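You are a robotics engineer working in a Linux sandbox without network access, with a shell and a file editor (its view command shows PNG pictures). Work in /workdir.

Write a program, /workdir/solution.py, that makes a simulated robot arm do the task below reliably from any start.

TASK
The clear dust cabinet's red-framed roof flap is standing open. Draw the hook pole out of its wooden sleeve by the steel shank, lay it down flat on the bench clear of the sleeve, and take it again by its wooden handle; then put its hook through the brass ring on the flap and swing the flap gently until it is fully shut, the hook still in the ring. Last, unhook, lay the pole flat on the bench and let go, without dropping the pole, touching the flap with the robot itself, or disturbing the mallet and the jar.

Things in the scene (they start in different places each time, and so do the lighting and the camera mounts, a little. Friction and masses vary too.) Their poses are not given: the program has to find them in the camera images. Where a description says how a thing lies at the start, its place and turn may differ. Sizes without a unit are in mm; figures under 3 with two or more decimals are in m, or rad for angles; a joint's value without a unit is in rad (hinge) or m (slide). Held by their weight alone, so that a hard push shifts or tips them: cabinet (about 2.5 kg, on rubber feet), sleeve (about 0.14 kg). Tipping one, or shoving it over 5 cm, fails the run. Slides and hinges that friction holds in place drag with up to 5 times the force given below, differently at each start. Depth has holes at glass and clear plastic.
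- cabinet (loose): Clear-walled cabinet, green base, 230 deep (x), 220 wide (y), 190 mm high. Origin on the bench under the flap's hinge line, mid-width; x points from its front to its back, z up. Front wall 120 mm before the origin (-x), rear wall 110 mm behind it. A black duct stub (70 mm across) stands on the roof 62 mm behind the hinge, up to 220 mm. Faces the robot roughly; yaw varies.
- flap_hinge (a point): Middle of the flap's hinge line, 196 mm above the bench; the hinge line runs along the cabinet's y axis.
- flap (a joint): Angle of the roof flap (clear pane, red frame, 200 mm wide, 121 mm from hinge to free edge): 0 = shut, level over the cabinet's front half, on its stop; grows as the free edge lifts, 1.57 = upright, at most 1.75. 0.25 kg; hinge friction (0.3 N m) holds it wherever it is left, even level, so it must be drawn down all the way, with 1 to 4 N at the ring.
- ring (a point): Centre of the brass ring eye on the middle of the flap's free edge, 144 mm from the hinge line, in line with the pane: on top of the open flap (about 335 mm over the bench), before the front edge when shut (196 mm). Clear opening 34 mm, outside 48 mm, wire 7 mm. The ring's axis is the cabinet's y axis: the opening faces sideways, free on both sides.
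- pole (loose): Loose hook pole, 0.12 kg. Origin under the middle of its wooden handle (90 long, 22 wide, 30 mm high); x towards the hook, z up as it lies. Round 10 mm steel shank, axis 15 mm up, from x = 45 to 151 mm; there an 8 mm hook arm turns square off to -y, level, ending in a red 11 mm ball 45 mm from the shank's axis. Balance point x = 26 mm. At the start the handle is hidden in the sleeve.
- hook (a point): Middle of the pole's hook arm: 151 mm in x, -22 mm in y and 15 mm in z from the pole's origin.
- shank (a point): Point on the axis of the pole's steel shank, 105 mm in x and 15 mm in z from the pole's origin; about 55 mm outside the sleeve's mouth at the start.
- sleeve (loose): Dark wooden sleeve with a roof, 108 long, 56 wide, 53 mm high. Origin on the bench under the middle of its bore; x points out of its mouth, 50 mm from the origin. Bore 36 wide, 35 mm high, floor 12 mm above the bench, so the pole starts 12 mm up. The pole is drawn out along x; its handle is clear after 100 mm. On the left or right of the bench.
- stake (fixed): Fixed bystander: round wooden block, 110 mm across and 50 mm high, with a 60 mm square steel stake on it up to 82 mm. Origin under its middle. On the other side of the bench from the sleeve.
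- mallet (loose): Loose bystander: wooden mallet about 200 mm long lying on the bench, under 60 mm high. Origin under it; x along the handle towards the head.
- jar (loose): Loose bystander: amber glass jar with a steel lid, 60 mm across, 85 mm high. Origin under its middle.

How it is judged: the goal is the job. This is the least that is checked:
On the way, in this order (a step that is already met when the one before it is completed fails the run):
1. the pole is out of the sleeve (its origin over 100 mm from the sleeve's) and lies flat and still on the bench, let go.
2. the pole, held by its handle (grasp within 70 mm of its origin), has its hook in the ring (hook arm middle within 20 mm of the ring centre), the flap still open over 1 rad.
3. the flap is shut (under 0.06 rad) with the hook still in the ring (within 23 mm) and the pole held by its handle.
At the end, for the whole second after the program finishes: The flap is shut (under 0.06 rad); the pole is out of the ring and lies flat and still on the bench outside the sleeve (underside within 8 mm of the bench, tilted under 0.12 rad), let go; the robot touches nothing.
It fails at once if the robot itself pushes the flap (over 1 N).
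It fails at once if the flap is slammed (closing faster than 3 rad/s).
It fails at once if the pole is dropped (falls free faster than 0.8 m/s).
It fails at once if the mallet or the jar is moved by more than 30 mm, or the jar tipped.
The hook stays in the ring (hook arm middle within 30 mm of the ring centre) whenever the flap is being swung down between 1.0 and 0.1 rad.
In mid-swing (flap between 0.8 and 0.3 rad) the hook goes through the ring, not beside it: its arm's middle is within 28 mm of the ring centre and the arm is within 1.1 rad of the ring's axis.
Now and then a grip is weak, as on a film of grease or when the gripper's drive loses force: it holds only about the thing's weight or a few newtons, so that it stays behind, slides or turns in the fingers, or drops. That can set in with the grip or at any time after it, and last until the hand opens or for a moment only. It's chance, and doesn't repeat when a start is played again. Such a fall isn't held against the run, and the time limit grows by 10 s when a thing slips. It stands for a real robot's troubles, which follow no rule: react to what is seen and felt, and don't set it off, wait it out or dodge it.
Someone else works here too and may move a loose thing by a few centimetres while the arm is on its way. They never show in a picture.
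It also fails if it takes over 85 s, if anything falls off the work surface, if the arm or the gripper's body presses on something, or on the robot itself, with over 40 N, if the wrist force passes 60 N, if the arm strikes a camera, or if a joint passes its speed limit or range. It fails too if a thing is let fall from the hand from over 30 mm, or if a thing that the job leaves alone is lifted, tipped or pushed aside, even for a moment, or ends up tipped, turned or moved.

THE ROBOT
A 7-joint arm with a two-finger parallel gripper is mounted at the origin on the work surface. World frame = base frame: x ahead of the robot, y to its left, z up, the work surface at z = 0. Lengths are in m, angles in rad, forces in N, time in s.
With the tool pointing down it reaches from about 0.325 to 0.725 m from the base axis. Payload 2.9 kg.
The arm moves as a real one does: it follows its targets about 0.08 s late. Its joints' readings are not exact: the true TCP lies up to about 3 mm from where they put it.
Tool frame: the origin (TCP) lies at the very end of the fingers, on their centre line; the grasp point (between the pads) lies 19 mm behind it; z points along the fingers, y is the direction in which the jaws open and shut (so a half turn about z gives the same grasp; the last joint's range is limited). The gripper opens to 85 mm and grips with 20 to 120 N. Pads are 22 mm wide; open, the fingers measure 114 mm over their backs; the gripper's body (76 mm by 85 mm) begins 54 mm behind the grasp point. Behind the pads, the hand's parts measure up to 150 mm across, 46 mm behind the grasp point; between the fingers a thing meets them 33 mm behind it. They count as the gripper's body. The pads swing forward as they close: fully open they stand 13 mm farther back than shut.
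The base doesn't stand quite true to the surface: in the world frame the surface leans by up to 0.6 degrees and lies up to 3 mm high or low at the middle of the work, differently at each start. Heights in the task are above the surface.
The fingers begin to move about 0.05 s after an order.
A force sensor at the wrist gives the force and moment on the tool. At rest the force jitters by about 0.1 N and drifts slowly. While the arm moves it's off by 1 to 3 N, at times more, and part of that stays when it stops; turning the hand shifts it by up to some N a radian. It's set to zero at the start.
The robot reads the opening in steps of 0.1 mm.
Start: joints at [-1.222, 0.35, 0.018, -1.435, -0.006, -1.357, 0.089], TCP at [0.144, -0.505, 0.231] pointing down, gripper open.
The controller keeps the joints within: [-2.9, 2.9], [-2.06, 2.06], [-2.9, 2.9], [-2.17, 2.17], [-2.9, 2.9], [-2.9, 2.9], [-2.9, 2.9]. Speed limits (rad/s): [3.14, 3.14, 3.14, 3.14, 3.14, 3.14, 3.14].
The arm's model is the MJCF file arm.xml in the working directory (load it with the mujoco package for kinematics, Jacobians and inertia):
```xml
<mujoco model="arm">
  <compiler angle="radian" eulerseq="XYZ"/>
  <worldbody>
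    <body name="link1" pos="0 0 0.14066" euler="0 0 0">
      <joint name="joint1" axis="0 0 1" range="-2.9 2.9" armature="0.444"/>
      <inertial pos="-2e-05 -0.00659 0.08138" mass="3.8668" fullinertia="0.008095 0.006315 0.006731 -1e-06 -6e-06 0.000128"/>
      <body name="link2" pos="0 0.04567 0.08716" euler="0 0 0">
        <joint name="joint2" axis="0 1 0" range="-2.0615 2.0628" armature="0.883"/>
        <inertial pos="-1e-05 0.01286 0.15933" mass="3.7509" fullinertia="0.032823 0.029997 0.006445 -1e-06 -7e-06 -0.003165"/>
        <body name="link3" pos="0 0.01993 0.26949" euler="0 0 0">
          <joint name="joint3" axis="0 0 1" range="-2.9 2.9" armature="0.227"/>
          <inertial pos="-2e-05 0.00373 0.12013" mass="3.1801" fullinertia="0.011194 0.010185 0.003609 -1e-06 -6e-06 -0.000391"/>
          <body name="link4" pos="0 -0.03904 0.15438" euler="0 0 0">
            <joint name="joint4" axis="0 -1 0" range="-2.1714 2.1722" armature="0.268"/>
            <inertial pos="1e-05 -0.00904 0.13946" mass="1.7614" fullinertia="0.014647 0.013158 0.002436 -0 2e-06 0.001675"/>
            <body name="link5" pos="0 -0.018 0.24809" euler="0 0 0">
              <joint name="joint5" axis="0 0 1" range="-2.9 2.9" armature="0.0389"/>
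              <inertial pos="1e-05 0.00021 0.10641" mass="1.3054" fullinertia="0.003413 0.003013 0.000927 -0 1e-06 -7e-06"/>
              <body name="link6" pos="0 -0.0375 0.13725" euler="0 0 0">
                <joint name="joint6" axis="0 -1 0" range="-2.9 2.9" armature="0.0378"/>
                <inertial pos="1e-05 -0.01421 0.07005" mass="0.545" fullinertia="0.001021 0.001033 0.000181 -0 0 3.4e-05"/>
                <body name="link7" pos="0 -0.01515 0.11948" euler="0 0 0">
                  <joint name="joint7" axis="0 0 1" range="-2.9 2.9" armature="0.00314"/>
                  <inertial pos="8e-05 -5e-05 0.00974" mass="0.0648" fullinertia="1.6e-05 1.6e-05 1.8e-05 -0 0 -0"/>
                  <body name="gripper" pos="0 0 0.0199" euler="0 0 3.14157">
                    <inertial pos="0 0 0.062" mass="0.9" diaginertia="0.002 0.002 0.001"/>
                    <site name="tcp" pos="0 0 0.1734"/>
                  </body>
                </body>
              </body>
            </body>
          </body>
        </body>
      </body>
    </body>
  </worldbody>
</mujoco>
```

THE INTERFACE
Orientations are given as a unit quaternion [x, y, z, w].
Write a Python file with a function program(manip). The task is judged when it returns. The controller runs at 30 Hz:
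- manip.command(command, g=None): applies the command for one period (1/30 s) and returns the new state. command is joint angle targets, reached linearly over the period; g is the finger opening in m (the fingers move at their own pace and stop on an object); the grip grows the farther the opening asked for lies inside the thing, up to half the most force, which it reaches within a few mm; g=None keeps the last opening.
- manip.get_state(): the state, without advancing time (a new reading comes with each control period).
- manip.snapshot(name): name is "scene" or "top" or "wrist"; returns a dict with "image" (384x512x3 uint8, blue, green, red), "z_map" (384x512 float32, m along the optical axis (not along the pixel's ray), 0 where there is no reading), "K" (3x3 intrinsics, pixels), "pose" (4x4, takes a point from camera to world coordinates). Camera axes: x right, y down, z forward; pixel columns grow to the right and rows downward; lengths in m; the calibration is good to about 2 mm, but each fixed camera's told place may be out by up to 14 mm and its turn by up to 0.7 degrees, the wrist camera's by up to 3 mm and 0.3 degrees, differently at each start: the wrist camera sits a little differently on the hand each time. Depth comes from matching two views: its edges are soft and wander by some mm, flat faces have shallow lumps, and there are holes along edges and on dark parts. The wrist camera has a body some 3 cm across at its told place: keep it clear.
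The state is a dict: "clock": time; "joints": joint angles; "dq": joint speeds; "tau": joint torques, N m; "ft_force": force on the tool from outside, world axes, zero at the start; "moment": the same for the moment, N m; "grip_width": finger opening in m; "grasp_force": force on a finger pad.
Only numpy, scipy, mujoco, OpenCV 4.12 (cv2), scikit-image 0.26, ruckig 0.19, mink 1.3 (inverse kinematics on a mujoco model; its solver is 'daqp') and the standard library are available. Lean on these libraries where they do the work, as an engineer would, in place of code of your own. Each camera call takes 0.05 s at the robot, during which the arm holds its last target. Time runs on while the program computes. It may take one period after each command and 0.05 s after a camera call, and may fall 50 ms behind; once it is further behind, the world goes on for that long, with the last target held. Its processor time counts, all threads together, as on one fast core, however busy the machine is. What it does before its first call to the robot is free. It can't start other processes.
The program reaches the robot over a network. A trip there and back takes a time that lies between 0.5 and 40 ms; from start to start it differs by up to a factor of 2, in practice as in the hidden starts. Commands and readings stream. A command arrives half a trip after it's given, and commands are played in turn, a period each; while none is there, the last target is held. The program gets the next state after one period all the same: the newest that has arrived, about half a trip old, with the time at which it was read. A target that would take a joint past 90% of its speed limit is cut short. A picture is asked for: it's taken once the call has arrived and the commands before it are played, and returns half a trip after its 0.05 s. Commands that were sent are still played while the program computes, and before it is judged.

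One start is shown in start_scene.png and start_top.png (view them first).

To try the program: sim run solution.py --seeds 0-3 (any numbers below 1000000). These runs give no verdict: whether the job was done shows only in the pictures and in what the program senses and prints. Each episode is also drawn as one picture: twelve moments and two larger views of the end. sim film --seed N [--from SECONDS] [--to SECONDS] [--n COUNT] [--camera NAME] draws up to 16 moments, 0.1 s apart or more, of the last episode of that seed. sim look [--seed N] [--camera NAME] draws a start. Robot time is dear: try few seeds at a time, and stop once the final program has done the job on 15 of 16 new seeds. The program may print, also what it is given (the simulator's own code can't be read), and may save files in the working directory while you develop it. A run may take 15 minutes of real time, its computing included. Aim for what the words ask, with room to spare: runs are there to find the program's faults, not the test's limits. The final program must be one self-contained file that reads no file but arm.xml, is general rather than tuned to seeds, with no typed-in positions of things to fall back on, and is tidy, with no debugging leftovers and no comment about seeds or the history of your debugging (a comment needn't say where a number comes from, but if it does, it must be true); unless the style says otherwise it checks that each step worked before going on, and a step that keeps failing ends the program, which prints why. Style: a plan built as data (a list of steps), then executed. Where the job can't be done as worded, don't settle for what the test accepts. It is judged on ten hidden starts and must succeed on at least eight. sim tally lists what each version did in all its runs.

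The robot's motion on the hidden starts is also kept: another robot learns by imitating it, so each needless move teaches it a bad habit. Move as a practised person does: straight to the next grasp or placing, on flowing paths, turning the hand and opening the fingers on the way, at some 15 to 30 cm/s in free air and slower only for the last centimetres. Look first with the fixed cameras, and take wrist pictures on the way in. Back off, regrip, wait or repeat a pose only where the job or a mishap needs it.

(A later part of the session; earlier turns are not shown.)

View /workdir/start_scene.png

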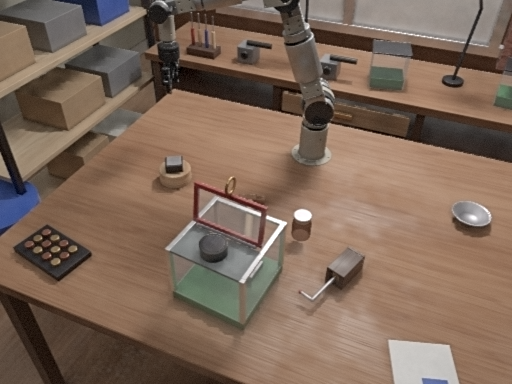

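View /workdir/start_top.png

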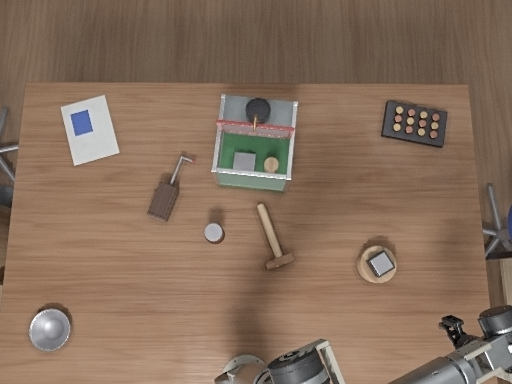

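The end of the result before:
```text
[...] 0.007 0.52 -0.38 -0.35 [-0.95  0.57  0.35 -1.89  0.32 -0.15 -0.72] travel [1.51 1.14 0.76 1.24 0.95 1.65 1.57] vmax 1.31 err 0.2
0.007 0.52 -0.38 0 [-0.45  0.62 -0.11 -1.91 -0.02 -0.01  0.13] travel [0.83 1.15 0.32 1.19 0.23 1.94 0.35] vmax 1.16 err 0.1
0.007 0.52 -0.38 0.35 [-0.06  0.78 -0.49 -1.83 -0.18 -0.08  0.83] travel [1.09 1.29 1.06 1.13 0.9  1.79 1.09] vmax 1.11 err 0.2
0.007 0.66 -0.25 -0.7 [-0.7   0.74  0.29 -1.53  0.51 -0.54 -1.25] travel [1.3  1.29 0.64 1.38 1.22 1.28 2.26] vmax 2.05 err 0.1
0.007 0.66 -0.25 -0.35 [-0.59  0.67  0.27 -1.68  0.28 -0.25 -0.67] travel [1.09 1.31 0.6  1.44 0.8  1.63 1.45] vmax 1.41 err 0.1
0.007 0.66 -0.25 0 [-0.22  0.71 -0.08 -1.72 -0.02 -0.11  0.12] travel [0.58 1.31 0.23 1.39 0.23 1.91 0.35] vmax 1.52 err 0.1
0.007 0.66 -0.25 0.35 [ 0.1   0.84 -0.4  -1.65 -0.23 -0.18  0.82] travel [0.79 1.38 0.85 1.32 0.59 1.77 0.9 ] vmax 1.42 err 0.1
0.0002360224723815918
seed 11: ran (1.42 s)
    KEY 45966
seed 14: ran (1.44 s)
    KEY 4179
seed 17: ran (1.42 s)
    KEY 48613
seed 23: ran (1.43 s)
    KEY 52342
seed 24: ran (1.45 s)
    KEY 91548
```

```bash
cd /workdir; for p in 11:45966 14:4179 17:48613 23:52342 24:91548; do mv data/g${p#*:}.pkl data/s${p%:*}.pkl; done
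cat > solution.py <<'E'
"""Shut the dust cabinet's roof flap with the hook pole.

The job is the list PLAN at the end of this file. Every step checks its result and raises Mishap
if it did not work; the step's remedy is then carried out and the step is tried again.

The top camera gives the layout, and wrist pictures taken on the way in give the exact poses. The
handle is taken with the fingers slanted towards the hook, so that the wrist camera has the hook and
the ring in one picture. Poses are 4x4 matrices in the world frame; lengths are in m, angles in rad.
"""
from collections import Counter, namedtuple

import cv2
import mink
import mujoco
import numpy as np
import ruckig
from scipy.interpolate import CubicSpline
from scipy.optimize import least_squares
from scipy.spatial import cKDTree
from scipy.spatial.transform import Rotation

PERIOD = 1 / 30
FREE_SPEED, NEAR_SPEED, FINE_SPEED = 0.27, 0.15, 0.08
TURN_RADIUS = 0.22      # a turn of 1 rad is paced like a move of this length
MARGIN = 0.035          # clearance kept from things where the layout allows it
BUMP_FORCE = 14.0       # a change of force, in N, that means the hand has run into something
OPENING = 0.042
SLANT = 0.61            # of the fingers on the handle
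MAX_TRIES = 4

AXIS_HEIGHT, TAIL_X, HOOK_X, HOOK_Y = 0.015, -0.045, 0.151, -0.022
SHANK_WIDTH, HANDLE_WIDTH = 0.010, 0.022
MOUTH_X, BORE_FLOOR, SLEEVE_HEIGHT = 0.050, 0.012, 0.053
HINGE_HEIGHT, RING_REACH = 0.196, 0.144
RING_PLAY = 0.013       # from the ring's centre to where the hook arm bears on the wire
BESIDE_RING = 0.046     # sideways offset of the hook at which its ball is clear of the ring
SHUT = 0.025            # measured flap angle that counts as shut


class Mishap(Exception):
    """A step did not work; the message says why."""


# ---------------------------------------------------------------- geometry

def pose(x=0.0, y=0.0, z=0.0, yaw=0.0, pitch=0.0, roll=0.0):
    """One pose, or an array of poses if any argument is an array."""
    values = np.stack(np.broadcast_arrays(x, y, z, yaw, pitch, roll), axis=-1)
    rows = values.reshape(-1, 6)
    poses = np.tile(np.eye(4), (len(rows), 1, 1))
    poses[:, :3, :3] = Rotation.from_euler("ZYX", rows[:, 3:]).as_matrix()
    poses[:, :3, 3] = rows[:, :3]
    return poses.reshape(values.shape[:-1] + (4, 4))


def pose_grid(**axes):
    """The poses for all combinations of the given values."""
    return pose(**{name: values.ravel() for name, values in zip(axes, np.meshgrid(*axes.values()))})


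def spread(reach, step):
    count = round(reach / step)
    return np.arange(-count, count + 1) * step


def place(frame, points):
    """Points given in a frame (or in each of many), in the frame's parent."""
    return np.asarray(points) @ np.swapaxes(frame[..., :3, :3], -1, -2) + frame[..., None, :3, 3]


def local(frame, points):
    return (points - frame[:3, 3]) @ frame[:3, :3]


def heading(frame):
    return np.arctan2(frame[..., 1, 0], frame[..., 0, 0])


def distance(a, b):
    return np.linalg.norm(a[..., :3, 3] - b[..., :3, 3], axis=-1)


def turn(a, b):
    """The rotation vector that turns pose a (or each of many) into pose b."""
    return Rotation.from_matrix(b[:3, :3] @ np.swapaxes(a[..., :3, :3], -1, -2)).as_rotvec()


def raised(frame, height):
    return pose(z=height) @ frame


inv = np.linalg.inv
DOWN = pose(roll=np.pi)
HOOK = pose(HOOK_X, HOOK_Y, AXIS_HEIGHT)


def grip_on_axis(x, depth, slant=0.0, lean=0.0):
    """Tool pose in the pole's frame, with the fingertips `depth` past the pole's axis."""
    return pose(x, 0, AXIS_HEIGHT, roll=lean) @ pose(pitch=-slant) @ DOWN @ pose(z=depth)


HANDLE_GRIP = grip_on_axis(0.030, 0.005, SLANT)


# ---------------------------------------------------------------- shapes, as signed distances

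def to_box(p, centre, half):
    over = np.abs(p - centre) - half
    return np.linalg.norm(np.maximum(over, 0), axis=-1) + np.minimum(over.max(axis=-1), 0)


def to_rod(p, start, end, radius):
    """For a rod along one of the axes, with start <= end."""
    return np.linalg.norm(p - np.clip(p, start, end), axis=-1) - radius


def to_pole(p):
    p = p - (0, 0, AXIS_HEIGHT)
    ball = (HOOK_X, -0.045, 0)
    return np.min([to_box(p, 0, (0.045, 0.011, 0.015)), to_rod(p, 0, (HOOK_X, 0, 0), 0.005),
                   to_rod(p, ball, (HOOK_X, 0, 0), 0.004), to_rod(p, ball, ball, 0.0055)], axis=0)


def to_sleeve(p):
    return to_box(p, (-0.004, 0, 0.0265), (0.054, 0.028, 0.0265))


def to_ring(p):
    """In the flap's frame: origin on the hinge, the pane along -x."""
    return np.hypot(np.hypot(p[..., 0] + RING_REACH, p[..., 2]) - 0.0205, p[..., 1]) - 0.0035


def flap_frame(cabinet, angle):
    return cabinet @ pose(z=HINGE_HEIGHT, pitch=angle)


def to_cabinet(points, cabinet, angle):
    """The whole cabinet: body, duct stub, flap and ring."""
    p, f = local(cabinet, points), local(flap_frame(cabinet, angle), points)
    body = to_box(p, (-0.005, 0, 0.095), (0.115, 0.110, 0.095))
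    duct = np.maximum(np.hypot(p[..., 0] - 0.062, p[..., 1]) - 0.035, p[..., 2] - 0.220)
    flap = to_box(f, (-0.0605, 0, 0), (0.0605, 0.100, 0.005))
    return np.min([body, duct, flap, to_ring(f)], axis=0)


# Spheres (x, y, z, radius) that cover the pole, the hand and the links near it.
POLE_SPHERES = np.array([(x, 0, AXIS_HEIGHT, 0.015) for x in (-0.035, -0.012, 0.012, 0.035)]
                        + [(x, 0, AXIS_HEIGHT, 0.007) for x in (0.07, 0.095, 0.12, HOOK_X)]
                        + [(HOOK_X, y, AXIS_HEIGHT, 0.007) for y in (-0.022, -0.045)])
LINK_SPHERES = {"link6": np.array([(0, y, 0, 0.047) for y in (-0.005, 0.035, 0.075)]),
                "link5": np.array([(0, 0, z, 0.045) for z in (-0.12, -0.06, 0.0, 0.06)])}


def hand_spheres(opening):
    half = opening / 2
    finger = [(half + 0.004, -0.011, 0.012), (half + 0.005, -0.030, 0.013), (half + 0.016, -0.052, 0.018),
              (0.036 + half / 2, -0.073, 0.018), (0.050, -0.095, 0.020)]
    body = [(-0.105, 0.043), (-0.150, 0.045), (-0.200, 0.033), (-0.250, 0.033), (-0.305, 0.040)]
    return np.array([(0, side * y, z, r) for y, z, r in finger for side in (-1, 1)]
                    + [(0, 0, z, r) for z, r in body])


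# ---------------------------------------------------------------- vision

class Picture:
    """A depth picture as points in the world, without the smeared pixels along edges."""

    def __init__(self, shot):
        self.depth, self.K, self.camera = shot["z_map"], shot["K"], shot["pose"]
        step = cv2.morphologyEx(self.depth, cv2.MORPH_GRADIENT, np.ones((3, 3), np.uint8))
        self.crisp = ((self.depth > 0) & (step < 0.002 + 0.018 * self.depth))[::2, ::2]
        rows, columns = np.nonzero(self.crisp)
        rays = np.column_stack([2 * columns, 2 * rows, np.ones(len(rows))]) @ inv(self.K).T
        self.points = place(self.camera, rays * self.depth[2 * rows, 2 * columns, None])

    def behind(self, points):
        """How far behind each point the camera saw a surface; NaN where it saw none."""
        p = local(self.camera, points) @ self.K.T
        depth = np.maximum(p[..., 2], 1e-3)
        column, row = (np.rint(p[..., i] / depth).astype(int) for i in (0, 1))
        height, width = self.depth.shape
        seen = self.depth[row.clip(0, height - 1), column.clip(0, width - 1)]
        inside = (row >= 0) & (row < height) & (column >= 0) & (column < width)
        return np.where(inside & (seen > 0), seen - depth, np.nan)


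def thinned(points, count):
    return points[::max(1, len(points) // count)]


def fit_plane(points):
    """Coefficients of the bench's plane z = a x + b y + c, from points of which most lie on it."""
    points = thinned(points[np.abs(points[:, 2]) < 0.03], 2500)
    rows = np.column_stack([points[:, :2], np.ones(len(points))])
    plane = np.array([0, 0, np.median(points[:, 2])])
    for _ in range(4):
        error = np.abs(points[:, 2] - rows @ plane)
        near = error < 3 * np.median(error)
        plane = np.linalg.lstsq(rows[near], points[near, 2], rcond=None)[0]
    return plane


def height_over(plane, points):
    return points[..., 2] - points[..., :2] @ plane[:2] - plane[2]


def fit_shape(misfit, lengths, tolerance):
    """Small changes that bring the distances misfit(changes) to zero, ignoring stray points.

    `lengths` turns each change into a distance; what the points leave open stays unchanged.
    """
    lengths = np.array(lengths)
    fit = least_squares(lambda u: np.concatenate([misfit(u / lengths), 0.2 * u]), np.zeros(len(lengths)),
                        loss="cauchy", f_scale=tolerance, x_scale=0.01, ftol=3e-3, max_nfev=12)
    return fit.x / lengths


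# Probes (x, y, z, thickness) inside the pole, and probes in the air beside it.
SOLID_PROBES = np.array([(x, 0, AXIS_HEIGHT, 0.013) for x in np.linspace(0.055, HOOK_X, 8)]
                        + [(HOOK_X, y, AXIS_HEIGHT, 0.013) for y in (-0.012, -0.023, -0.034, -0.045)]
                        + [(x, y, 0.020, 0.026) for x in (-0.03, 0.005, 0.039) for y in (-0.006, 0.006)])
AIR_PROBES = np.array([(x, y, AXIS_HEIGHT) for x in (0.062, 0.095, 0.13) for y in (-0.012, 0.012)]
                      + [(HOOK_X + 0.012, y, AXIS_HEIGHT) for y in (0, -0.03)])


def pole_evidence(picture, poles):
    """For each pole pose, how many probes the picture confirms and how many it contradicts."""
    solid = picture.behind(place(poles, SOLID_PROBES[:, :3]))
    air = picture.behind(place(poles, AIR_PROBES))
    confirmed = ((solid < 0.003) & (solid > -SOLID_PROBES[:, 3])).sum(axis=-1)
    return confirmed, (solid >= 0.003).sum(axis=-1) + (np.abs(air + 0.003) < 0.008).sum(axis=-1)


def fit_pole(picture, points, guesses):
    """The pole's pose, refined from the best of the guesses; None if the picture doesn't bear it out."""
    confirmed, contradicted = pole_evidence(picture, guesses)
    pole = guesses[np.argmax(confirmed - contradicted)]
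    middle = pose(0.1, 0, AXIS_HEIGHT)
    points = points[np.linalg.norm(points - (pole @ middle)[:3, 3], axis=1) < 0.15]
    points = thinned(points[to_pole(local(pole, points)) < 0.008], 350)
    if len(points) < 40:
        return None

    def moved(change):
        return pole @ middle @ pose(*change) @ inv(middle)

    pole = moved(fit_shape(lambda c: to_pole(local(moved(c), points)), (1, 1, 1, 0.06, 0.06, 0.06), 0.0015))
    confirmed, contradicted = pole_evidence(picture, pole)
    return pole if confirmed >= 8 and contradicted <= 2 else None


def fit_cabinet(points, cabinet, angle, tolerances):
    """The cabinet's pose and the flap's angle, refined from a guess; None if they aren't seen."""
    points = thinned(points[points[:, 2] > 0.17], 3000)
    for tolerance in tolerances:
        near = thinned(points[np.abs(to_cabinet(points, cabinet, angle)) < 5 * tolerance], 500)
        if len(near) < 60:
            return None
        change = fit_shape(lambda c: to_cabinet(near, cabinet @ pose(*c[:4]), angle + c[4]),
                           (1, 1, 1, 0.1, 0.1), tolerance)
        cabinet, angle = cabinet @ pose(*change[:4]), angle + change[4]
    return cabinet, angle


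def blobs(points, cell=0.008):
    """The points, split into groups that hang together when seen from above."""
    if len(points) == 0:
        return []
    cells = ((points[:, :2] - points[:, :2].min(axis=0)) / cell).astype(int)
    mask = np.zeros(cells.max(axis=0) + 1, np.uint8)
    mask[tuple(cells.T)] = 1
    count, labels = cv2.connectedComponents(mask)
    groups = [points[labels[tuple(cells.T)] == label] for label in range(1, count)]
    return sorted((group for group in groups if len(group) >= 12), key=len, reverse=True)


def outline(points):
    """The smallest rectangle round the points: its pose (x lengthwise), its length and its width."""
    (x, y), (length, width), degrees = cv2.minAreaRect(points[:, :2].astype(np.float32))
    yaw = np.radians(degrees) + (np.pi / 2 if width > length else 0)
    return pose(x, y, yaw=yaw), max(length, width), min(length, width)


def spot_cabinet(points):
    """A first guess of the cabinet's pose, from its top rails and the open flap's free edge."""
    for rails in blobs(points[np.abs(points[:, 2] - 0.188) < 0.012], cell=0.02):
        middle, length, width = outline(rails)
        above = points[(np.abs(local(middle, points) - (0, 0, 0.3)) < (0.14, 0.14, 0.03)).all(axis=1)]
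        if abs(length - 0.23) < 0.04 and abs(width - 0.22) < 0.04 and len(above) >= 8:
            edge = outline(above)[0][:3, 0]
            turned = middle @ pose(yaw=np.arange(4) * np.pi / 2)
            facing = turned[turned[:, :2, 0] @ middle[:2, 3] > 0]
            return facing[np.argmin(np.abs(facing[:, :3, 0] @ edge))] @ pose(0.005)
    raise Mishap("the cabinet with its open flap is not in the top picture")


def spot_sleeve(points):
    """The sleeve's pose, from its roof and the end at which the shank comes out."""
    for roof in blobs(points[np.abs(points[:, 2] - SLEEVE_HEIGHT) < 0.010]):
        middle, length, width = outline(roof)
        if abs(length - 0.104) < 0.02 and abs(width - 0.052) < 0.016:
            ends = middle @ pose(yaw=np.array([0, np.pi])) @ pose(0.004)
            low = points[(points[:, 2] > 0.009) & (points[:, 2] < 0.04)]
            return max(ends, key=lambda end: np.sum(to_box(local(end, low), (0.11, 0, 0), (0.045, 0.015, 1)) < 0))
    raise Mishap("the sleeve is not in the top picture")


class Scene:
    """What is known of the bench and of the things on it."""

    def __init__(self):
        self.plane = np.zeros(3)
        self.top_offset = np.zeros(3)       # correction of the top camera's told place
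        self.cabinet = self.flap = self.sleeve = self.pole = None
        self.bystanders = np.empty((0, 3))
        self.bystander_tree = self.bench_tree = None

    def on_bench(self, x, y, yaw, height=0.0):
        """Pose or poses lying true to the bench."""
        a, b, c = self.plane
        return pose(x, y, a * x + b * y + c + height, pitch=-a, roll=b) @ pose(yaw=yaw)

    def levelled(self, frame, height=0.0):
        return self.on_bench(frame[0, 3], frame[1, 3], heading(frame), height)

    def height(self, frame):
        return height_over(self.plane, frame[..., :3, 3])

    def ring(self, angle=None):
        return flap_frame(self.cabinet, self.flap if angle is None else angle) @ pose(-RING_REACH)

    def overview(self, picture):
        """A fixed camera's points over the work area, with heights taken from the bench it sees."""
        points = picture.points + self.top_offset
        reach = np.hypot(points[:, 0], points[:, 1])
        points = points[(points[:, 0] > 0.1) & (reach > 0.2) & (reach < 1.0)]
        points[:, 2] = height_over(fit_plane(points), points)
        return points[points[:, 2] > -0.02]

    def strangers(self, points):
        """Those of the points that stand on the bench and belong to neither cabinet nor sleeve."""
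        points = points[(points[:, 2] > 0.013) & (points[:, 2] < 0.11)]
        return points[(to_cabinet(points, self.cabinet, self.flap) > 0.025)
                      & (to_sleeve(local(self.sleeve, points)) > 0.02)]

    def add_bystanders(self, points):
        points = self.strangers(points)
        groups = blobs(points[to_pole(local(self.pole, points)) > 0.03])
        self.set_bystanders(np.vstack([self.bystanders, *groups]))

    def set_bystanders(self, points):
        self.bystanders = points
        columns = [points * (1, 1, share) for share in (1, 0.7, 0.4, 0.15)]
        self.bystander_tree = cKDTree(np.vstack(columns))

    def shift(self, offset):
        """Move what the top camera saw, once the wrist camera has shown by how much it is out."""
        self.top_offset += offset
        self.cabinet = pose(*offset) @ self.cabinet
        self.set_bystanders(self.bystanders + offset)

    def clearance(self, centres, radii):
        """The least gap between things and a set of spheres, for each of any number of sets."""
        gaps = np.min([self.bystander_tree.query(centres, distance_upper_bound=0.1)[0],
                       to_cabinet(centres, self.cabinet, self.flap),
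                       to_sleeve(local(self.sleeve, centres)) + 0.02], axis=0)
        return (gaps - radii).min(axis=-1)


# ---------------------------------------------------------------- motion

class Kinematics:
    """Inverse kinematics that keeps the elbow up and the forearm untwisted."""

    def __init__(self):
        model = mujoco.MjModel.from_xml_path("arm.xml")
        self.config = mink.Configuration(model)
        self.reach = mink.FrameTask("tcp", "site", position_cost=1.0, orientation_cost=0.3)
        self.posture = mink.PostureTask(model, cost=[0, 0, 0.01, 0, 0.007, 0, 0])
        self.posture.set_target(np.zeros(7))
        self.limits = [mink.ConfigurationLimit(model, min_distance_from_limits=0.04)]

    def tool(self, joints):
        self.config.update(joints)
        return self.config.get_transform_frame_to_world("tcp", "site").as_matrix()

    def solve(self, joints, tool, iterations=2):
        self.config.update(joints)
        self.reach.set_target(mink.SE3.from_matrix(tool))
        for _ in range(iterations):
            change = mink.solve_ik(self.config, [self.reach, self.posture], 1.0, "daqp",
                                   damping=3e-4, limits=self.limits)
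            self.config.integrate_inplace(change / max(1.0, np.abs(change).max() / 0.5), 1.0)
        return self.config.q.copy()

    def rehearse(self, joints, tools):
        """Centres of the link spheres at each of the tool poses; None if one is out of reach."""
        centres = []
        for tool in tools:
            for _ in range(8):
                joints = self.solve(joints, tool, 1)
                if np.abs(self.reach.compute_error(self.config)).max() < 0.004:
                    break
            else:
                return None
            if not 0.45 < -joints[3] < 2.09:
                return None
            centres.append(np.vstack([
                place(self.config.get_transform_frame_to_world(link, "body").as_matrix(), spheres[:, :3])
                for link, spheres in LINK_SPHERES.items()]))
        return np.array(centres)


class Stroke:
    """A rest-to-rest move through a list of poses. Strokes that overlap in time add up."""

    def __init__(self, poses, speed):
        poses = np.array(poses)
        to_go = np.hstack([poses[-1, :3, 3] - poses[:, :3, 3], turn(poses, poses[-1])])
        steps = np.diff(to_go, axis=0)
        lengths = np.hypot(np.linalg.norm(steps[:, :3], axis=1), TURN_RADIUS * np.linalg.norm(steps[:, 3:], axis=1))
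        along = np.concatenate([[0], np.cumsum(lengths + 1e-7)])
        self.curve = CubicSpline(along, to_go)
        request, self.profile = ruckig.InputParameter(1), ruckig.Trajectory(1)
        request.target_position = [along[-1]]
        request.max_velocity, request.max_acceleration, request.max_jerk = [speed], [0.9], [6.0]
        ruckig.Ruckig(1).calculate(request, self.profile)
        self.time_left = self.profile.duration
        self.braking_time = sum(self.profile.profiles[0][0].t[4:])

    def to_go(self):
        return self.curve(self.profile.at_time(self.profile.duration - max(self.time_left, 0))[0][0])


class Arm:
    """Plays strokes on the robot, and watches the wrist force and the grip meanwhile."""

    def __init__(self, manip, kinematics):
        self.manip, self.kinematics = manip, kinematics
        self.state = manip.get_state()
        self.joints = np.array(self.state["joints"])
        self.goal = self.target = kinematics.tool(self.joints)
        self.camera = inv(self.goal) @ manip.snapshot("wrist")["pose"]
        self.strokes = []
        self.opening = OPENING
        self.held_width = None
        self.rest_force = self.force = np.zeros(3)

    def look(self, camera):
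        return Picture(self.manip.snapshot(camera))

    def tool_in(self, picture):
        return picture.camera @ inv(self.camera)

    def tick(self, pace=1.0):
        self.target = self.goal.copy()
        for stroke in reversed(self.strokes):
            stroke.time_left -= pace * PERIOD
            to_go = stroke.to_go()
            self.target[:3, 3] -= to_go[:3]
            self.target[:3, :3] = Rotation.from_rotvec(-to_go[3:]).as_matrix() @ self.target[:3, :3]
        self.strokes = [stroke for stroke in self.strokes if stroke.time_left > 0]
        self.joints = self.kinematics.solve(self.joints, self.target)
        self.state = self.manip.command(self.joints, self.opening)
        self.force = 0.5 * (self.force + self.state["ft_force"])

    def step(self, force_limit=BUMP_FORCE):
        """One period, with an eye on the force and the grip."""
        self.tick()
        if np.linalg.norm(self.force - self.rest_force) > force_limit:
            self.freeze()
            raise Mishap("the hand met an unexpected force")
        if self.held_width is not None and self.state["grip_width"] < self.held_width - 0.005:
            self.held_width = None
            raise Mishap("the pole slipped out of the fingers")

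    def start(self, poses, speed):
        """Add a stroke from the present goal through the poses."""
        poses = np.reshape(poses, (-1, 4, 4))
        self.strokes.append(Stroke([self.goal, *poses], speed))
        self.goal = poses[-1]

    def time_left(self):
        return max((stroke.time_left for stroke in self.strokes), default=0.0)

    def play(self, until=0.0, force_limit=BUMP_FORCE):
        """Go on until the strokes have `until` seconds left."""
        while self.time_left() > until:
            self.step(force_limit)

    def move(self, poses, speed, overlap=0.0):
        """Make a stroke, but leave the share `overlap` of its braking to blend into the next one."""
        self.start(poses, speed)
        self.play(overlap * self.strokes[-1].braking_time)

    def settle(self, periods=3):
        for _ in range(periods):
            self.tick()

    def brake(self):
        for pace in (0.8, 0.6, 0.4, 0.2):
            if self.strokes:
                self.tick(pace)
        self.goal, self.strokes = self.target, []

    def freeze(self):
        """Stop where the arm is now, which is short of its target."""
        self.goal, self.strokes = self.kinematics.tool(np.array(self.state["joints"])), []
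        self.settle()


# ---------------------------------------------------------------- the job

class Job:
    """The robot, the scene and how the pole is held, with the looking and planning that steps share."""

    def __init__(self, manip):
        self.arm = Arm(manip, Kinematics())
        self.scene = Scene()
        self.grip = None        # tool pose in the pole's frame while the pole is held
        self.hooked = False
        self.spot = None        # where the pole is to be laid

    def body(self, grip=None):
        """Spheres round the hand, its camera and, with a grip, the pole; in the tool's frame."""
        parts = [hand_spheres(OPENING if grip is None else HANDLE_WIDTH), [(*self.arm.camera[:3, 3], 0.025)]]
        if grip is not None:
            parts.append(np.column_stack([local(grip, POLE_SPHERES[:, :3]), POLE_SPHERES[:, 3]]))
        return np.vstack(parts)

    def hand_clearance(self, tools, grip=None):
        body = self.body(grip)
        return self.scene.clearance(place(tools, body[:, :3]), body[:, 3])

    def arm_clearance(self, tools):
        """Clearance of the wrist and forearm at each tool pose; -1 if the arm can't reach them all."""
        centres = self.arm.kinematics.rehearse(self.arm.joints, tools)
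        if centres is None:
            return np.full(len(tools), -1.0)
        return self.scene.clearance(centres, np.vstack(list(LINK_SPHERES.values()))[:, 3])

    def route(self, goal):
        """The shortest of a family of smooth curves to the goal that keeps clear of everything."""
        start, s = self.arm.goal, np.linspace(0, 1, 17)[:, None]
        a, b = start[:3, 3], goal[:3, 3]
        span, outward = np.linalg.norm(b - a), (a + b) * (1, 1, 0) / np.linalg.norm((a + b)[:2])
        bends = [(np.array([0, 0, up_a]) + out * outward, np.array([0, 0, up_b]) + out * outward)
                 for out in (0, -0.06, -0.14, -0.24, 0.08, 0.18)
                 for up_a, up_b in ((0, 0), (0.05, 0.05), (0.14, 0), (0, 0.14), (0.14, 0.14), (0.3, 0.3))]
        curves = [a + s * (b - a) + 3 * s * (1 - s) * ((1 - s) * first + s * second) for first, second in bends]
        curves.sort(key=lambda curve: np.linalg.norm(np.diff(curve, axis=0), axis=1).sum())
        tools = np.tile(np.eye(4), (len(s), 1, 1))
        tools[:, :3, :3] = Rotation.from_rotvec(s * turn(start, goal)).as_matrix() @ start[:3, :3]

        def slack(gaps):
            """Near its ends a route need be no clearer than they are."""
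            wanted = np.minimum(gaps[0] + 0.15 * span * s[:, 0], gaps[-1] + 0.15 * span * (1 - s[:, 0]))
            return np.min(gaps - np.minimum(wanted - 0.002, MARGIN))

        best, best_slack = None, -0.02
        for curve in curves:
            tools[:, :3, 3] = curve
            spare = slack(self.hand_clearance(tools, self.grip))
            if spare > best_slack:
                gaps = self.arm_clearance(tools)
                spare = min(spare, slack(gaps)) if gaps[0] > -1 else -1
            if spare > best_slack:
                best, best_slack = tools[1:].copy(), spare
            if best_slack >= 0:
                break
        if best is None:
            raise Mishap("there is no clear way for the arm")
        return best

    def choose_shank_grip(self):
        """The most upright grip on the shank with which the arm stays clear all through the draw."""
        pole, best, best_gap = self.scene.pole, None, -0.005
        x = np.clip((inv(pole) @ self.scene.sleeve)[0, 3] + MOUTH_X + 0.032, 0.075, 0.115)
        for lean, slant in sorted(((lean, slant) for lean in spread(0.45, 0.15) for slant in (0, 0.25)),
                                  key=lambda angles: np.hypot(*angles)):
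            grip = grip_on_axis(x + 0.04 * slant, 0.008 - 0.005 * abs(lean), slant, lean)
            draw = self.drawn(pole, np.linspace(0, 1, 4)) @ grip
            tools = np.array([raised(pole @ grip, 0.1), raised(pole @ grip, 0.05), *draw])
            gap = self.hand_clearance(tools).min()
            if gap > best_gap:
                gap = min(gap, self.arm_clearance(tools).min())
            if gap > best_gap + 0.002:
                best, best_gap = grip, gap
            if best_gap >= 0.7 * MARGIN:
                break
        if best is None:
            raise Mishap("there is no room to draw the pole out")
        return best

    def drawn(self, pole, share):
        """Pole poses along the draw, just off the bore's floor."""
        level = self.scene.levelled(pole, BORE_FLOOR + 0.002)
        length = (inv(level) @ self.scene.sleeve)[0, 3] + MOUTH_X - TAIL_X + 0.014
        return level @ pose(x=max(length, 0) * share)

    def choose_spot(self, near):
        """The nearest free place to lay the pole at which its handle can also be taken."""
        x, y, yaw = (values.ravel() for values in np.meshgrid(
            near[0, 3] + spread(0.6, 0.025), near[1, 3] + spread(0.6, 0.025), heading(near) + spread(1.4, 0.2)))
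        askew = np.abs(yaw - np.arctan2(y, x) - 0.1)
        keep = (np.hypot(x, y) > 0.56) & (np.hypot(x, y) < 0.72) & (x > 0.2) & (askew < 0.6)
        spots = self.scene.on_bench(x[keep], y[keep], yaw[keep])
        cost = (distance(spots @ inv(inv(self.grip)), near @ self.grip)
                + 0.06 * np.abs(yaw[keep] - heading(near)) + 0.2 * askew[keep] ** 2)
        spots = spots[np.argsort(cost)]
        for margin in (MARGIN, 0.5 * MARGIN):
            for batch in np.array_split(spots, max(1, len(spots) // 60)):
                footprint = place(batch, POLE_SPHERES[:, :3])
                free = ((self.scene.bench_tree.query(footprint[..., :2])[0].max(axis=1) < 0.03)
                        & (to_sleeve(local(self.scene.sleeve, footprint)).min(axis=1) > 0.022)
                        & (self.hand_clearance(batch @ self.grip, self.grip) > margin)
                        & (self.hand_clearance(batch @ HANDLE_GRIP) > margin))
                for spot in batch[free]:
                    tools = [spot @ self.grip, raised(spot @ HANDLE_GRIP, 0.05), spot @ HANDLE_GRIP]
                    if self.arm_clearance(tools).min() > margin:
                        return spot
        raise Mishap("there is no free place to lay the pole")

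    def wrist_view(self):
        """A wrist picture, the tool's pose in it, and its points other than the hand's own."""
        picture = self.arm.look("wrist")
        tool = self.arm.tool_in(picture)
        p = local(tool, picture.points)
        hand = (p[:, 2] < 0.006) & ((p[:, 0] < 0.018) | (p[:, 2] < -0.04) & (p[:, 0] < 0.045))
        return picture, tool, picture.points[~hand]

    def see_pole_lying(self):
        """Measure the bench and the pole on it with the wrist camera; returns how far it had moved."""
        scene = self.scene
        picture, _, points = self.wrist_view()
        scene.plane = fit_plane(points)
        points = points[height_over(scene.plane, points) > 0.006]
        guess = scene.pole
        pole = fit_pole(picture, points, guess[None])
        if pole is None:
            pole = fit_pole(picture, points, self.guesses_from(points))
        if pole is None:
            raise Mishap("the pole is not where it was last seen")
        scene.pole = pole
        return distance(pole, guess), points

    def guesses_from(self, points):
        """Pole poses that put the hook's corner on one of the low points near where it should be."""
        corner = pose(HOOK_X, 0, AXIS_HEIGHT)
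        expected = self.scene.pole @ corner
        low = points[(height_over(self.scene.plane, points) < 0.04)
                     & (np.linalg.norm(points - expected[:3, 3], axis=1) < 0.09)]
        places = np.vstack([thinned(low, 150) - (0, 0, 0.004), expected[:3, 3]])
        return (pose(*places.T)[:, None] @ pose(yaw=heading(expected) + spread(0.6, 0.04))
                @ inv(corner)).reshape(-1, 4, 4)

    def see_grip(self, view):
        """Measure how the pole sits in the hand; returns how far it has shifted at its hook or tail."""
        picture, tool, points = view
        points = points[height_over(self.scene.plane, points) > 0.006]
        guess = tool @ inv(self.grip)
        pole = fit_pole(picture, points, guess[None])
        if pole is None:
            pads = tool @ pose(z=-0.015)
            slips = pose_grid(x=spread(0.07, 0.005), z=spread(0.02, 0.005), pitch=spread(1.2, 0.04))
            pole = fit_pole(picture, points, pads @ DOWN @ slips @ inv(pads @ DOWN) @ guess)
        if pole is None:
            raise Mishap("the pole is not seen in the hand")
        self.grip, self.scene.pole = inv(pole) @ tool, pole
        return distance(pole @ HOOK, guess @ HOOK)

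    def see_cabinet(self, view, tolerances=(0.002,)):
        scene, points = self.scene, view[2]
        points = thinned(points[points[:, 2] > 0.17], 3000)
        points = points[to_pole(local(scene.pole, points)) > 0.005]
        found = fit_cabinet(points, scene.cabinet, scene.flap, tolerances)
        if found is None:
            raise Mishap("the cabinet is not where it was last seen")
        scene.cabinet, scene.flap = found

    def see_hooking(self, tolerances=(0.002,)):
        """Measure pole and flap in one picture; returns the pole's shift in the hand."""
        view = self.wrist_view()
        shift = self.see_grip(view)
        self.arm.tick()
        self.see_cabinet(view, tolerances)
        return shift

    def hook_offset(self):
        """Where the hook was last seen, from the ring's centre, along the flap's axes."""
        return (inv(self.scene.ring()) @ self.scene.pole @ HOOK)[:3, 3]

    def hook_at(self, place_of_hook, pitch):
        """Tool pose that puts the hook there, its arm along the ring's axis and the pole at that pitch."""
        hook = self.scene.cabinet @ pose(pitch=pitch)
        hook[..., :3, 3] = place_of_hook[..., :3, 3]
        return hook @ inv(HOOK) @ self.grip

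    def pole_pitch(self, angle):
        """The pole dips as the flap comes down, which keeps the wrist well within reach."""
        return np.interp(angle, (0.0, 1.5), (0.7, 0.0))

    def review(self):
        """See with the top camera whether anything has been moved."""
        scene = self.scene
        points = scene.overview(self.arm.look("top"))
        tool, body = self.arm.target, self.body()
        nearest = cKDTree(place(tool, body[:, :3])).query(points, distance_upper_bound=0.06)[0]
        points = points[np.isinf(nearest)]
        if not self.hooked:
            scene.cabinet, scene.flap = (fit_cabinet(points, scene.cabinet, scene.flap, (0.012, 0.004))
                                         or (scene.cabinet, scene.flap))
        scene.add_bystanders(points)

    def close_on(self, width, name):
        """Close the fingers, and look round while they travel."""
        arm = self.arm
        arm.opening = 0.0
        arm.settle(2)
        self.review()
        for _ in range(30):
            before = arm.state["grip_width"]
            arm.tick()
            if before - arm.state["grip_width"] < 0.0003 and arm.state["grasp_force"] > 15:
                break
        if abs(arm.state["grip_width"] - width) > 0.004:
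            raise Mishap(f"the fingers did not close on the {name}")
        arm.held_width = arm.state["grip_width"]
        self.grip = inv(self.scene.pole) @ arm.goal

    def let_go(self):
        arm = self.arm
        arm.opening = min(arm.state["grip_width"] + 0.012, OPENING)
        arm.held_width = self.grip = None
        for _ in range(20):
            arm.tick()
            if arm.state["grip_width"] > arm.opening - 0.005:
                break


# ---------------------------------------------------------------- steps

def survey(job):
    scene = job.scene
    points = scene.overview(job.arm.look("top"))
    found = fit_cabinet(points, spot_cabinet(points), 1.5, (0.012, 0.004))
    if found is None:
        raise Mishap("the cabinet can't be made out")
    scene.cabinet, scene.flap = found
    scene.sleeve = spot_sleeve(points[to_cabinet(points, *found) > 0.01])
    scene.pole = raised(scene.sleeve, BORE_FLOOR)
    scene.bench_tree = cKDTree(thinned(points[points[:, 2] < 0.04, :2], 12000))
    scene.add_bystanders(points)


def see_sleeve(job, points):
    """Set the sleeve's pose from the pole's and from where its roof ends."""
    scene = job.scene
    frame = scene.levelled(scene.pole)
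    p = local(frame, points)
    roof = p[(np.abs(p - (0, 0, SLEEVE_HEIGHT)) < (0.09, 0.035, 0.004)).all(axis=1)]
    if len(roof) > 100:
        scene.sleeve = frame @ pose(np.percentile(roof[:, 0], 99.5) + 0.002 - MOUTH_X)


def take_shank(job):
    arm, scene = job.arm, job.scene
    grip = job.choose_shank_grip()
    arm.opening = OPENING
    arm.move(job.route(raised(scene.pole @ grip, 0.12)), FREE_SPEED, overlap=0.7)
    told = scene.sleeve
    _, points = job.see_pole_lying()
    see_sleeve(job, points)
    arm.tick()
    if distance(scene.sleeve, told) < 0.028 and not scene.top_offset.any():
        scene.shift((scene.sleeve - told)[:3, 3] * (1, 1, 0))
    else:
        grip = job.choose_shank_grip()
    for _ in range(3):
        arm.move(raised(scene.pole @ grip, 0.045), NEAR_SPEED, overlap=0.8)
        moved, points = job.see_pole_lying()
        if moved < 0.008:
            break
        see_sleeve(job, points)
        grip = job.choose_shank_grip()
    arm.move(scene.pole @ grip, FINE_SPEED)
    job.close_on(SHANK_WIDTH, "shank")


def draw_out(job):
    arm = job.arm
    path = job.drawn(job.scene.pole, np.array([0.08, 0.2, 0.5, 1.0]))
    job.spot = job.choose_spot(path[-1])
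    arm.move(path @ job.grip, 0.12, overlap=0.8)
    if job.see_grip(job.wrist_view()) > 0.008:
        raise Mishap("the pole stayed behind in the draw")


def lay_down(job):
    arm, scene = job.arm, job.scene
    pole = arm.goal @ inv(job.grip)
    spot = job.spot if job.spot is not None else job.choose_spot(pole)
    hover = np.clip(scene.height(pole), 0.015, 0.045)
    arm.move(job.route(raised(spot @ job.grip, hover)), FREE_SPEED, overlap=0.7)
    view = job.wrist_view()
    scene.plane = fit_plane(view[2])
    job.see_grip(view)
    scene.pole = scene.levelled(spot)
    arm.move(raised(scene.pole @ job.grip, 0.001), FINE_SPEED)
    arm.settle(2)
    job.spot = None
    job.let_go()
    arm.move(raised(arm.goal, 0.035), NEAR_SPEED, overlap=1.0)
    arm.opening = OPENING


def take_handle(job):
    arm, scene = job.arm, job.scene
    for _ in range(3):
        arm.move(job.route(raised(scene.pole @ HANDLE_GRIP, 0.04)), FREE_SPEED, overlap=0.6)
        if job.see_pole_lying()[0] < 0.008:
            break
    arm.move(scene.levelled(scene.pole) @ HANDLE_GRIP, FINE_SPEED)
    job.close_on(HANDLE_WIDTH, "handle")


def hook_ring(job):
    arm, scene = job.arm, job.scene
    pitch = job.pole_pitch(scene.flap)
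    arm.move(raised(arm.goal, 0.05), FREE_SPEED, overlap=1.0)
    before = scene.levelled(scene.cabinet) @ pose(*local(scene.cabinet, scene.ring()[:3, 3]))
    arm.move(job.route(job.hook_at(before @ pose(-0.07, BESIDE_RING + 0.01, 0.015), pitch)), FREE_SPEED, overlap=0.7)
    job.see_hooking((0.012, 0.004, 0.002))
    arm.move(job.hook_at(scene.ring() @ pose(y=BESIDE_RING), pitch), NEAR_SPEED, overlap=0.5)
    job.see_hooking()
    job.hooked = True
    arm.move(job.hook_at(scene.ring(), pitch), FINE_SPEED, overlap=0.3)
    job.see_hooking()
    if np.linalg.norm(job.hook_offset()) > 0.012:
        raise Mishap("the hook did not go into the ring")


def swing_shut(job):
    arm, scene = job.arm, job.scene
    lead = RING_PLAY / RING_REACH
    angles = np.linspace(scene.flap, -lead - 0.02, 24)[1:]
    arm.start(job.hook_at(scene.ring(angles), job.pole_pitch(angles)), 0.14)
    total = arm.time_left()
    for share in (0.8, 0.45, 0.0):
        arm.play(share * total, force_limit=30)
        arm.settle(0 if share else 3)
        scene.flap = np.interp(1 - share, (0, 1), (angles[0], 0))
        job.see_hooking((0.008, 0.002))
    if scene.flap > SHUT:
        raise Mishap("the flap is not quite shut")


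def unhook(job):
    arm, scene = job.arm, job.scene
    pitch = job.pole_pitch(scene.flap)
    job.spot = job.choose_spot(scene.pole)
    arm.move(job.hook_at(scene.ring(), pitch), FINE_SPEED, overlap=0.6)
    arm.move(job.hook_at(scene.ring() @ pose(y=BESIDE_RING), pitch), NEAR_SPEED, overlap=0.5)
    job.hooked = False


def withdraw(job):
    job.arm.move(raised(job.arm.goal, 0.05), NEAR_SPEED)
    job.see_pole_lying()


# ---------------------------------------------------------------- the plan

Step = namedtuple("Step", "name act remedy", defaults=[()])

PLAN = [
    Step("survey the bench", survey),
    Step("take the pole by its shank", take_shank),
    Step("draw it out of the sleeve", draw_out),
    Step("lay it down", lay_down),
    Step("take it by its handle", take_handle),
    Step("put the hook through the ring", hook_ring),
    Step("swing the flap shut", swing_shut),
    Step("unhook", unhook),
    Step("lay the pole down", lay_down),
    Step("withdraw the hand", withdraw),
]


def program(manip):
    job = Job(manip)
    for step in PLAN:
        try:
            step.act(job)
        except Mishap as mishap:
            job.arm.brake()
            print(f"Stopped: could not {step.name}: {mishap}")
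            return
    print("Done")
E
cat > dev/t1.py <<'E'
import sys,pickle,time,glob;sys.path[:0]=['.','dev']
import numpy as np, solution as S
np.set_printoptions(precision=4,suppress=True,linewidth=170)
class M:
    def __init__(s,D): s.D=D
    def get_state(s): return s.D['state']
    def snapshot(s,n): return s.D[n]
for f in sorted(glob.glob('data/s*.pkl')):
    job=S.Job(M(pickle.load(open(f,'rb'))));t=time.time()
    try:
        S.survey(job);sc=job.scene;t1=time.time()
        print(f,'cab',sc.cabinet[:3,3],'%.2f %.2f'%(S.heading(sc.cabinet),sc.flap),'sl',sc.sleeve[:2,3],'%.2f'%S.heading(sc.sleeve),len(sc.bystanders))
        g=job.choose_shank_grip();t2=time.time();r=job.route(S.raised(sc.pole@g,0.12));t3=time.time()
        d=job.drawn(sc.pole,np.linspace(0,1,4));job.grip=g
        job.arm.joints=job.arm.kinematics.solve(job.arm.joints,d[0]@g,20)
        sp=job.choose_spot(d[-1]);t4=time.time()
        print('    toolz',g[:3,2],'gap %.3f %.3f'%(job.hand_clearance(d@g).min(),job.arm_clearance(d@g).min()),'spot',(sp-d[-1])[:2,3],'%.2f'%(S.heading(sp)-S.heading(d[-1])),'len %.2f/%.2f'%(S.distance(r[1:],r[:-1]).sum()+S.distance(r[0],job.arm.goal),S.distance(r[-1],job.arm.goal)),'t',np.diff([t,t1,t2,t3,t4]))
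    except S.Mishap as e: print(f,'MISHAP',e)
E
python dev/t1.py
```

```text
data/s0.pkl MISHAP the cabinet with its open flap is not in the top picture
data/s1.pkl MISHAP the cabinet with its open flap is not in the top picture
data/s11.pkl MISHAP the cabinet with its open flap is not in the top picture
data/s14.pkl MISHAP the cabinet with its open flap is not in the top picture
data/s17.pkl MISHAP the cabinet with its open flap is not in the top picture
data/s2.pkl MISHAP the cabinet with its open flap is not in the top picture
data/s23.pkl MISHAP the cabinet with its open flap is not in the top picture
data/s24.pkl MISHAP the cabinet with its open flap is not in the top picture
data/s3.pkl MISHAP the cabinet with its open flap is not in the top picture
data/s4.pkl MISHAP the cabinet with its open flap is not in the top picture
data/s5.pkl MISHAP the cabinet with its open flap is not in the top picture
data/s6.pkl MISHAP the cabinet with its open flap is not in the top picture
data/s7.pkl MISHAP the cabinet with its open flap is not in the top picture
```

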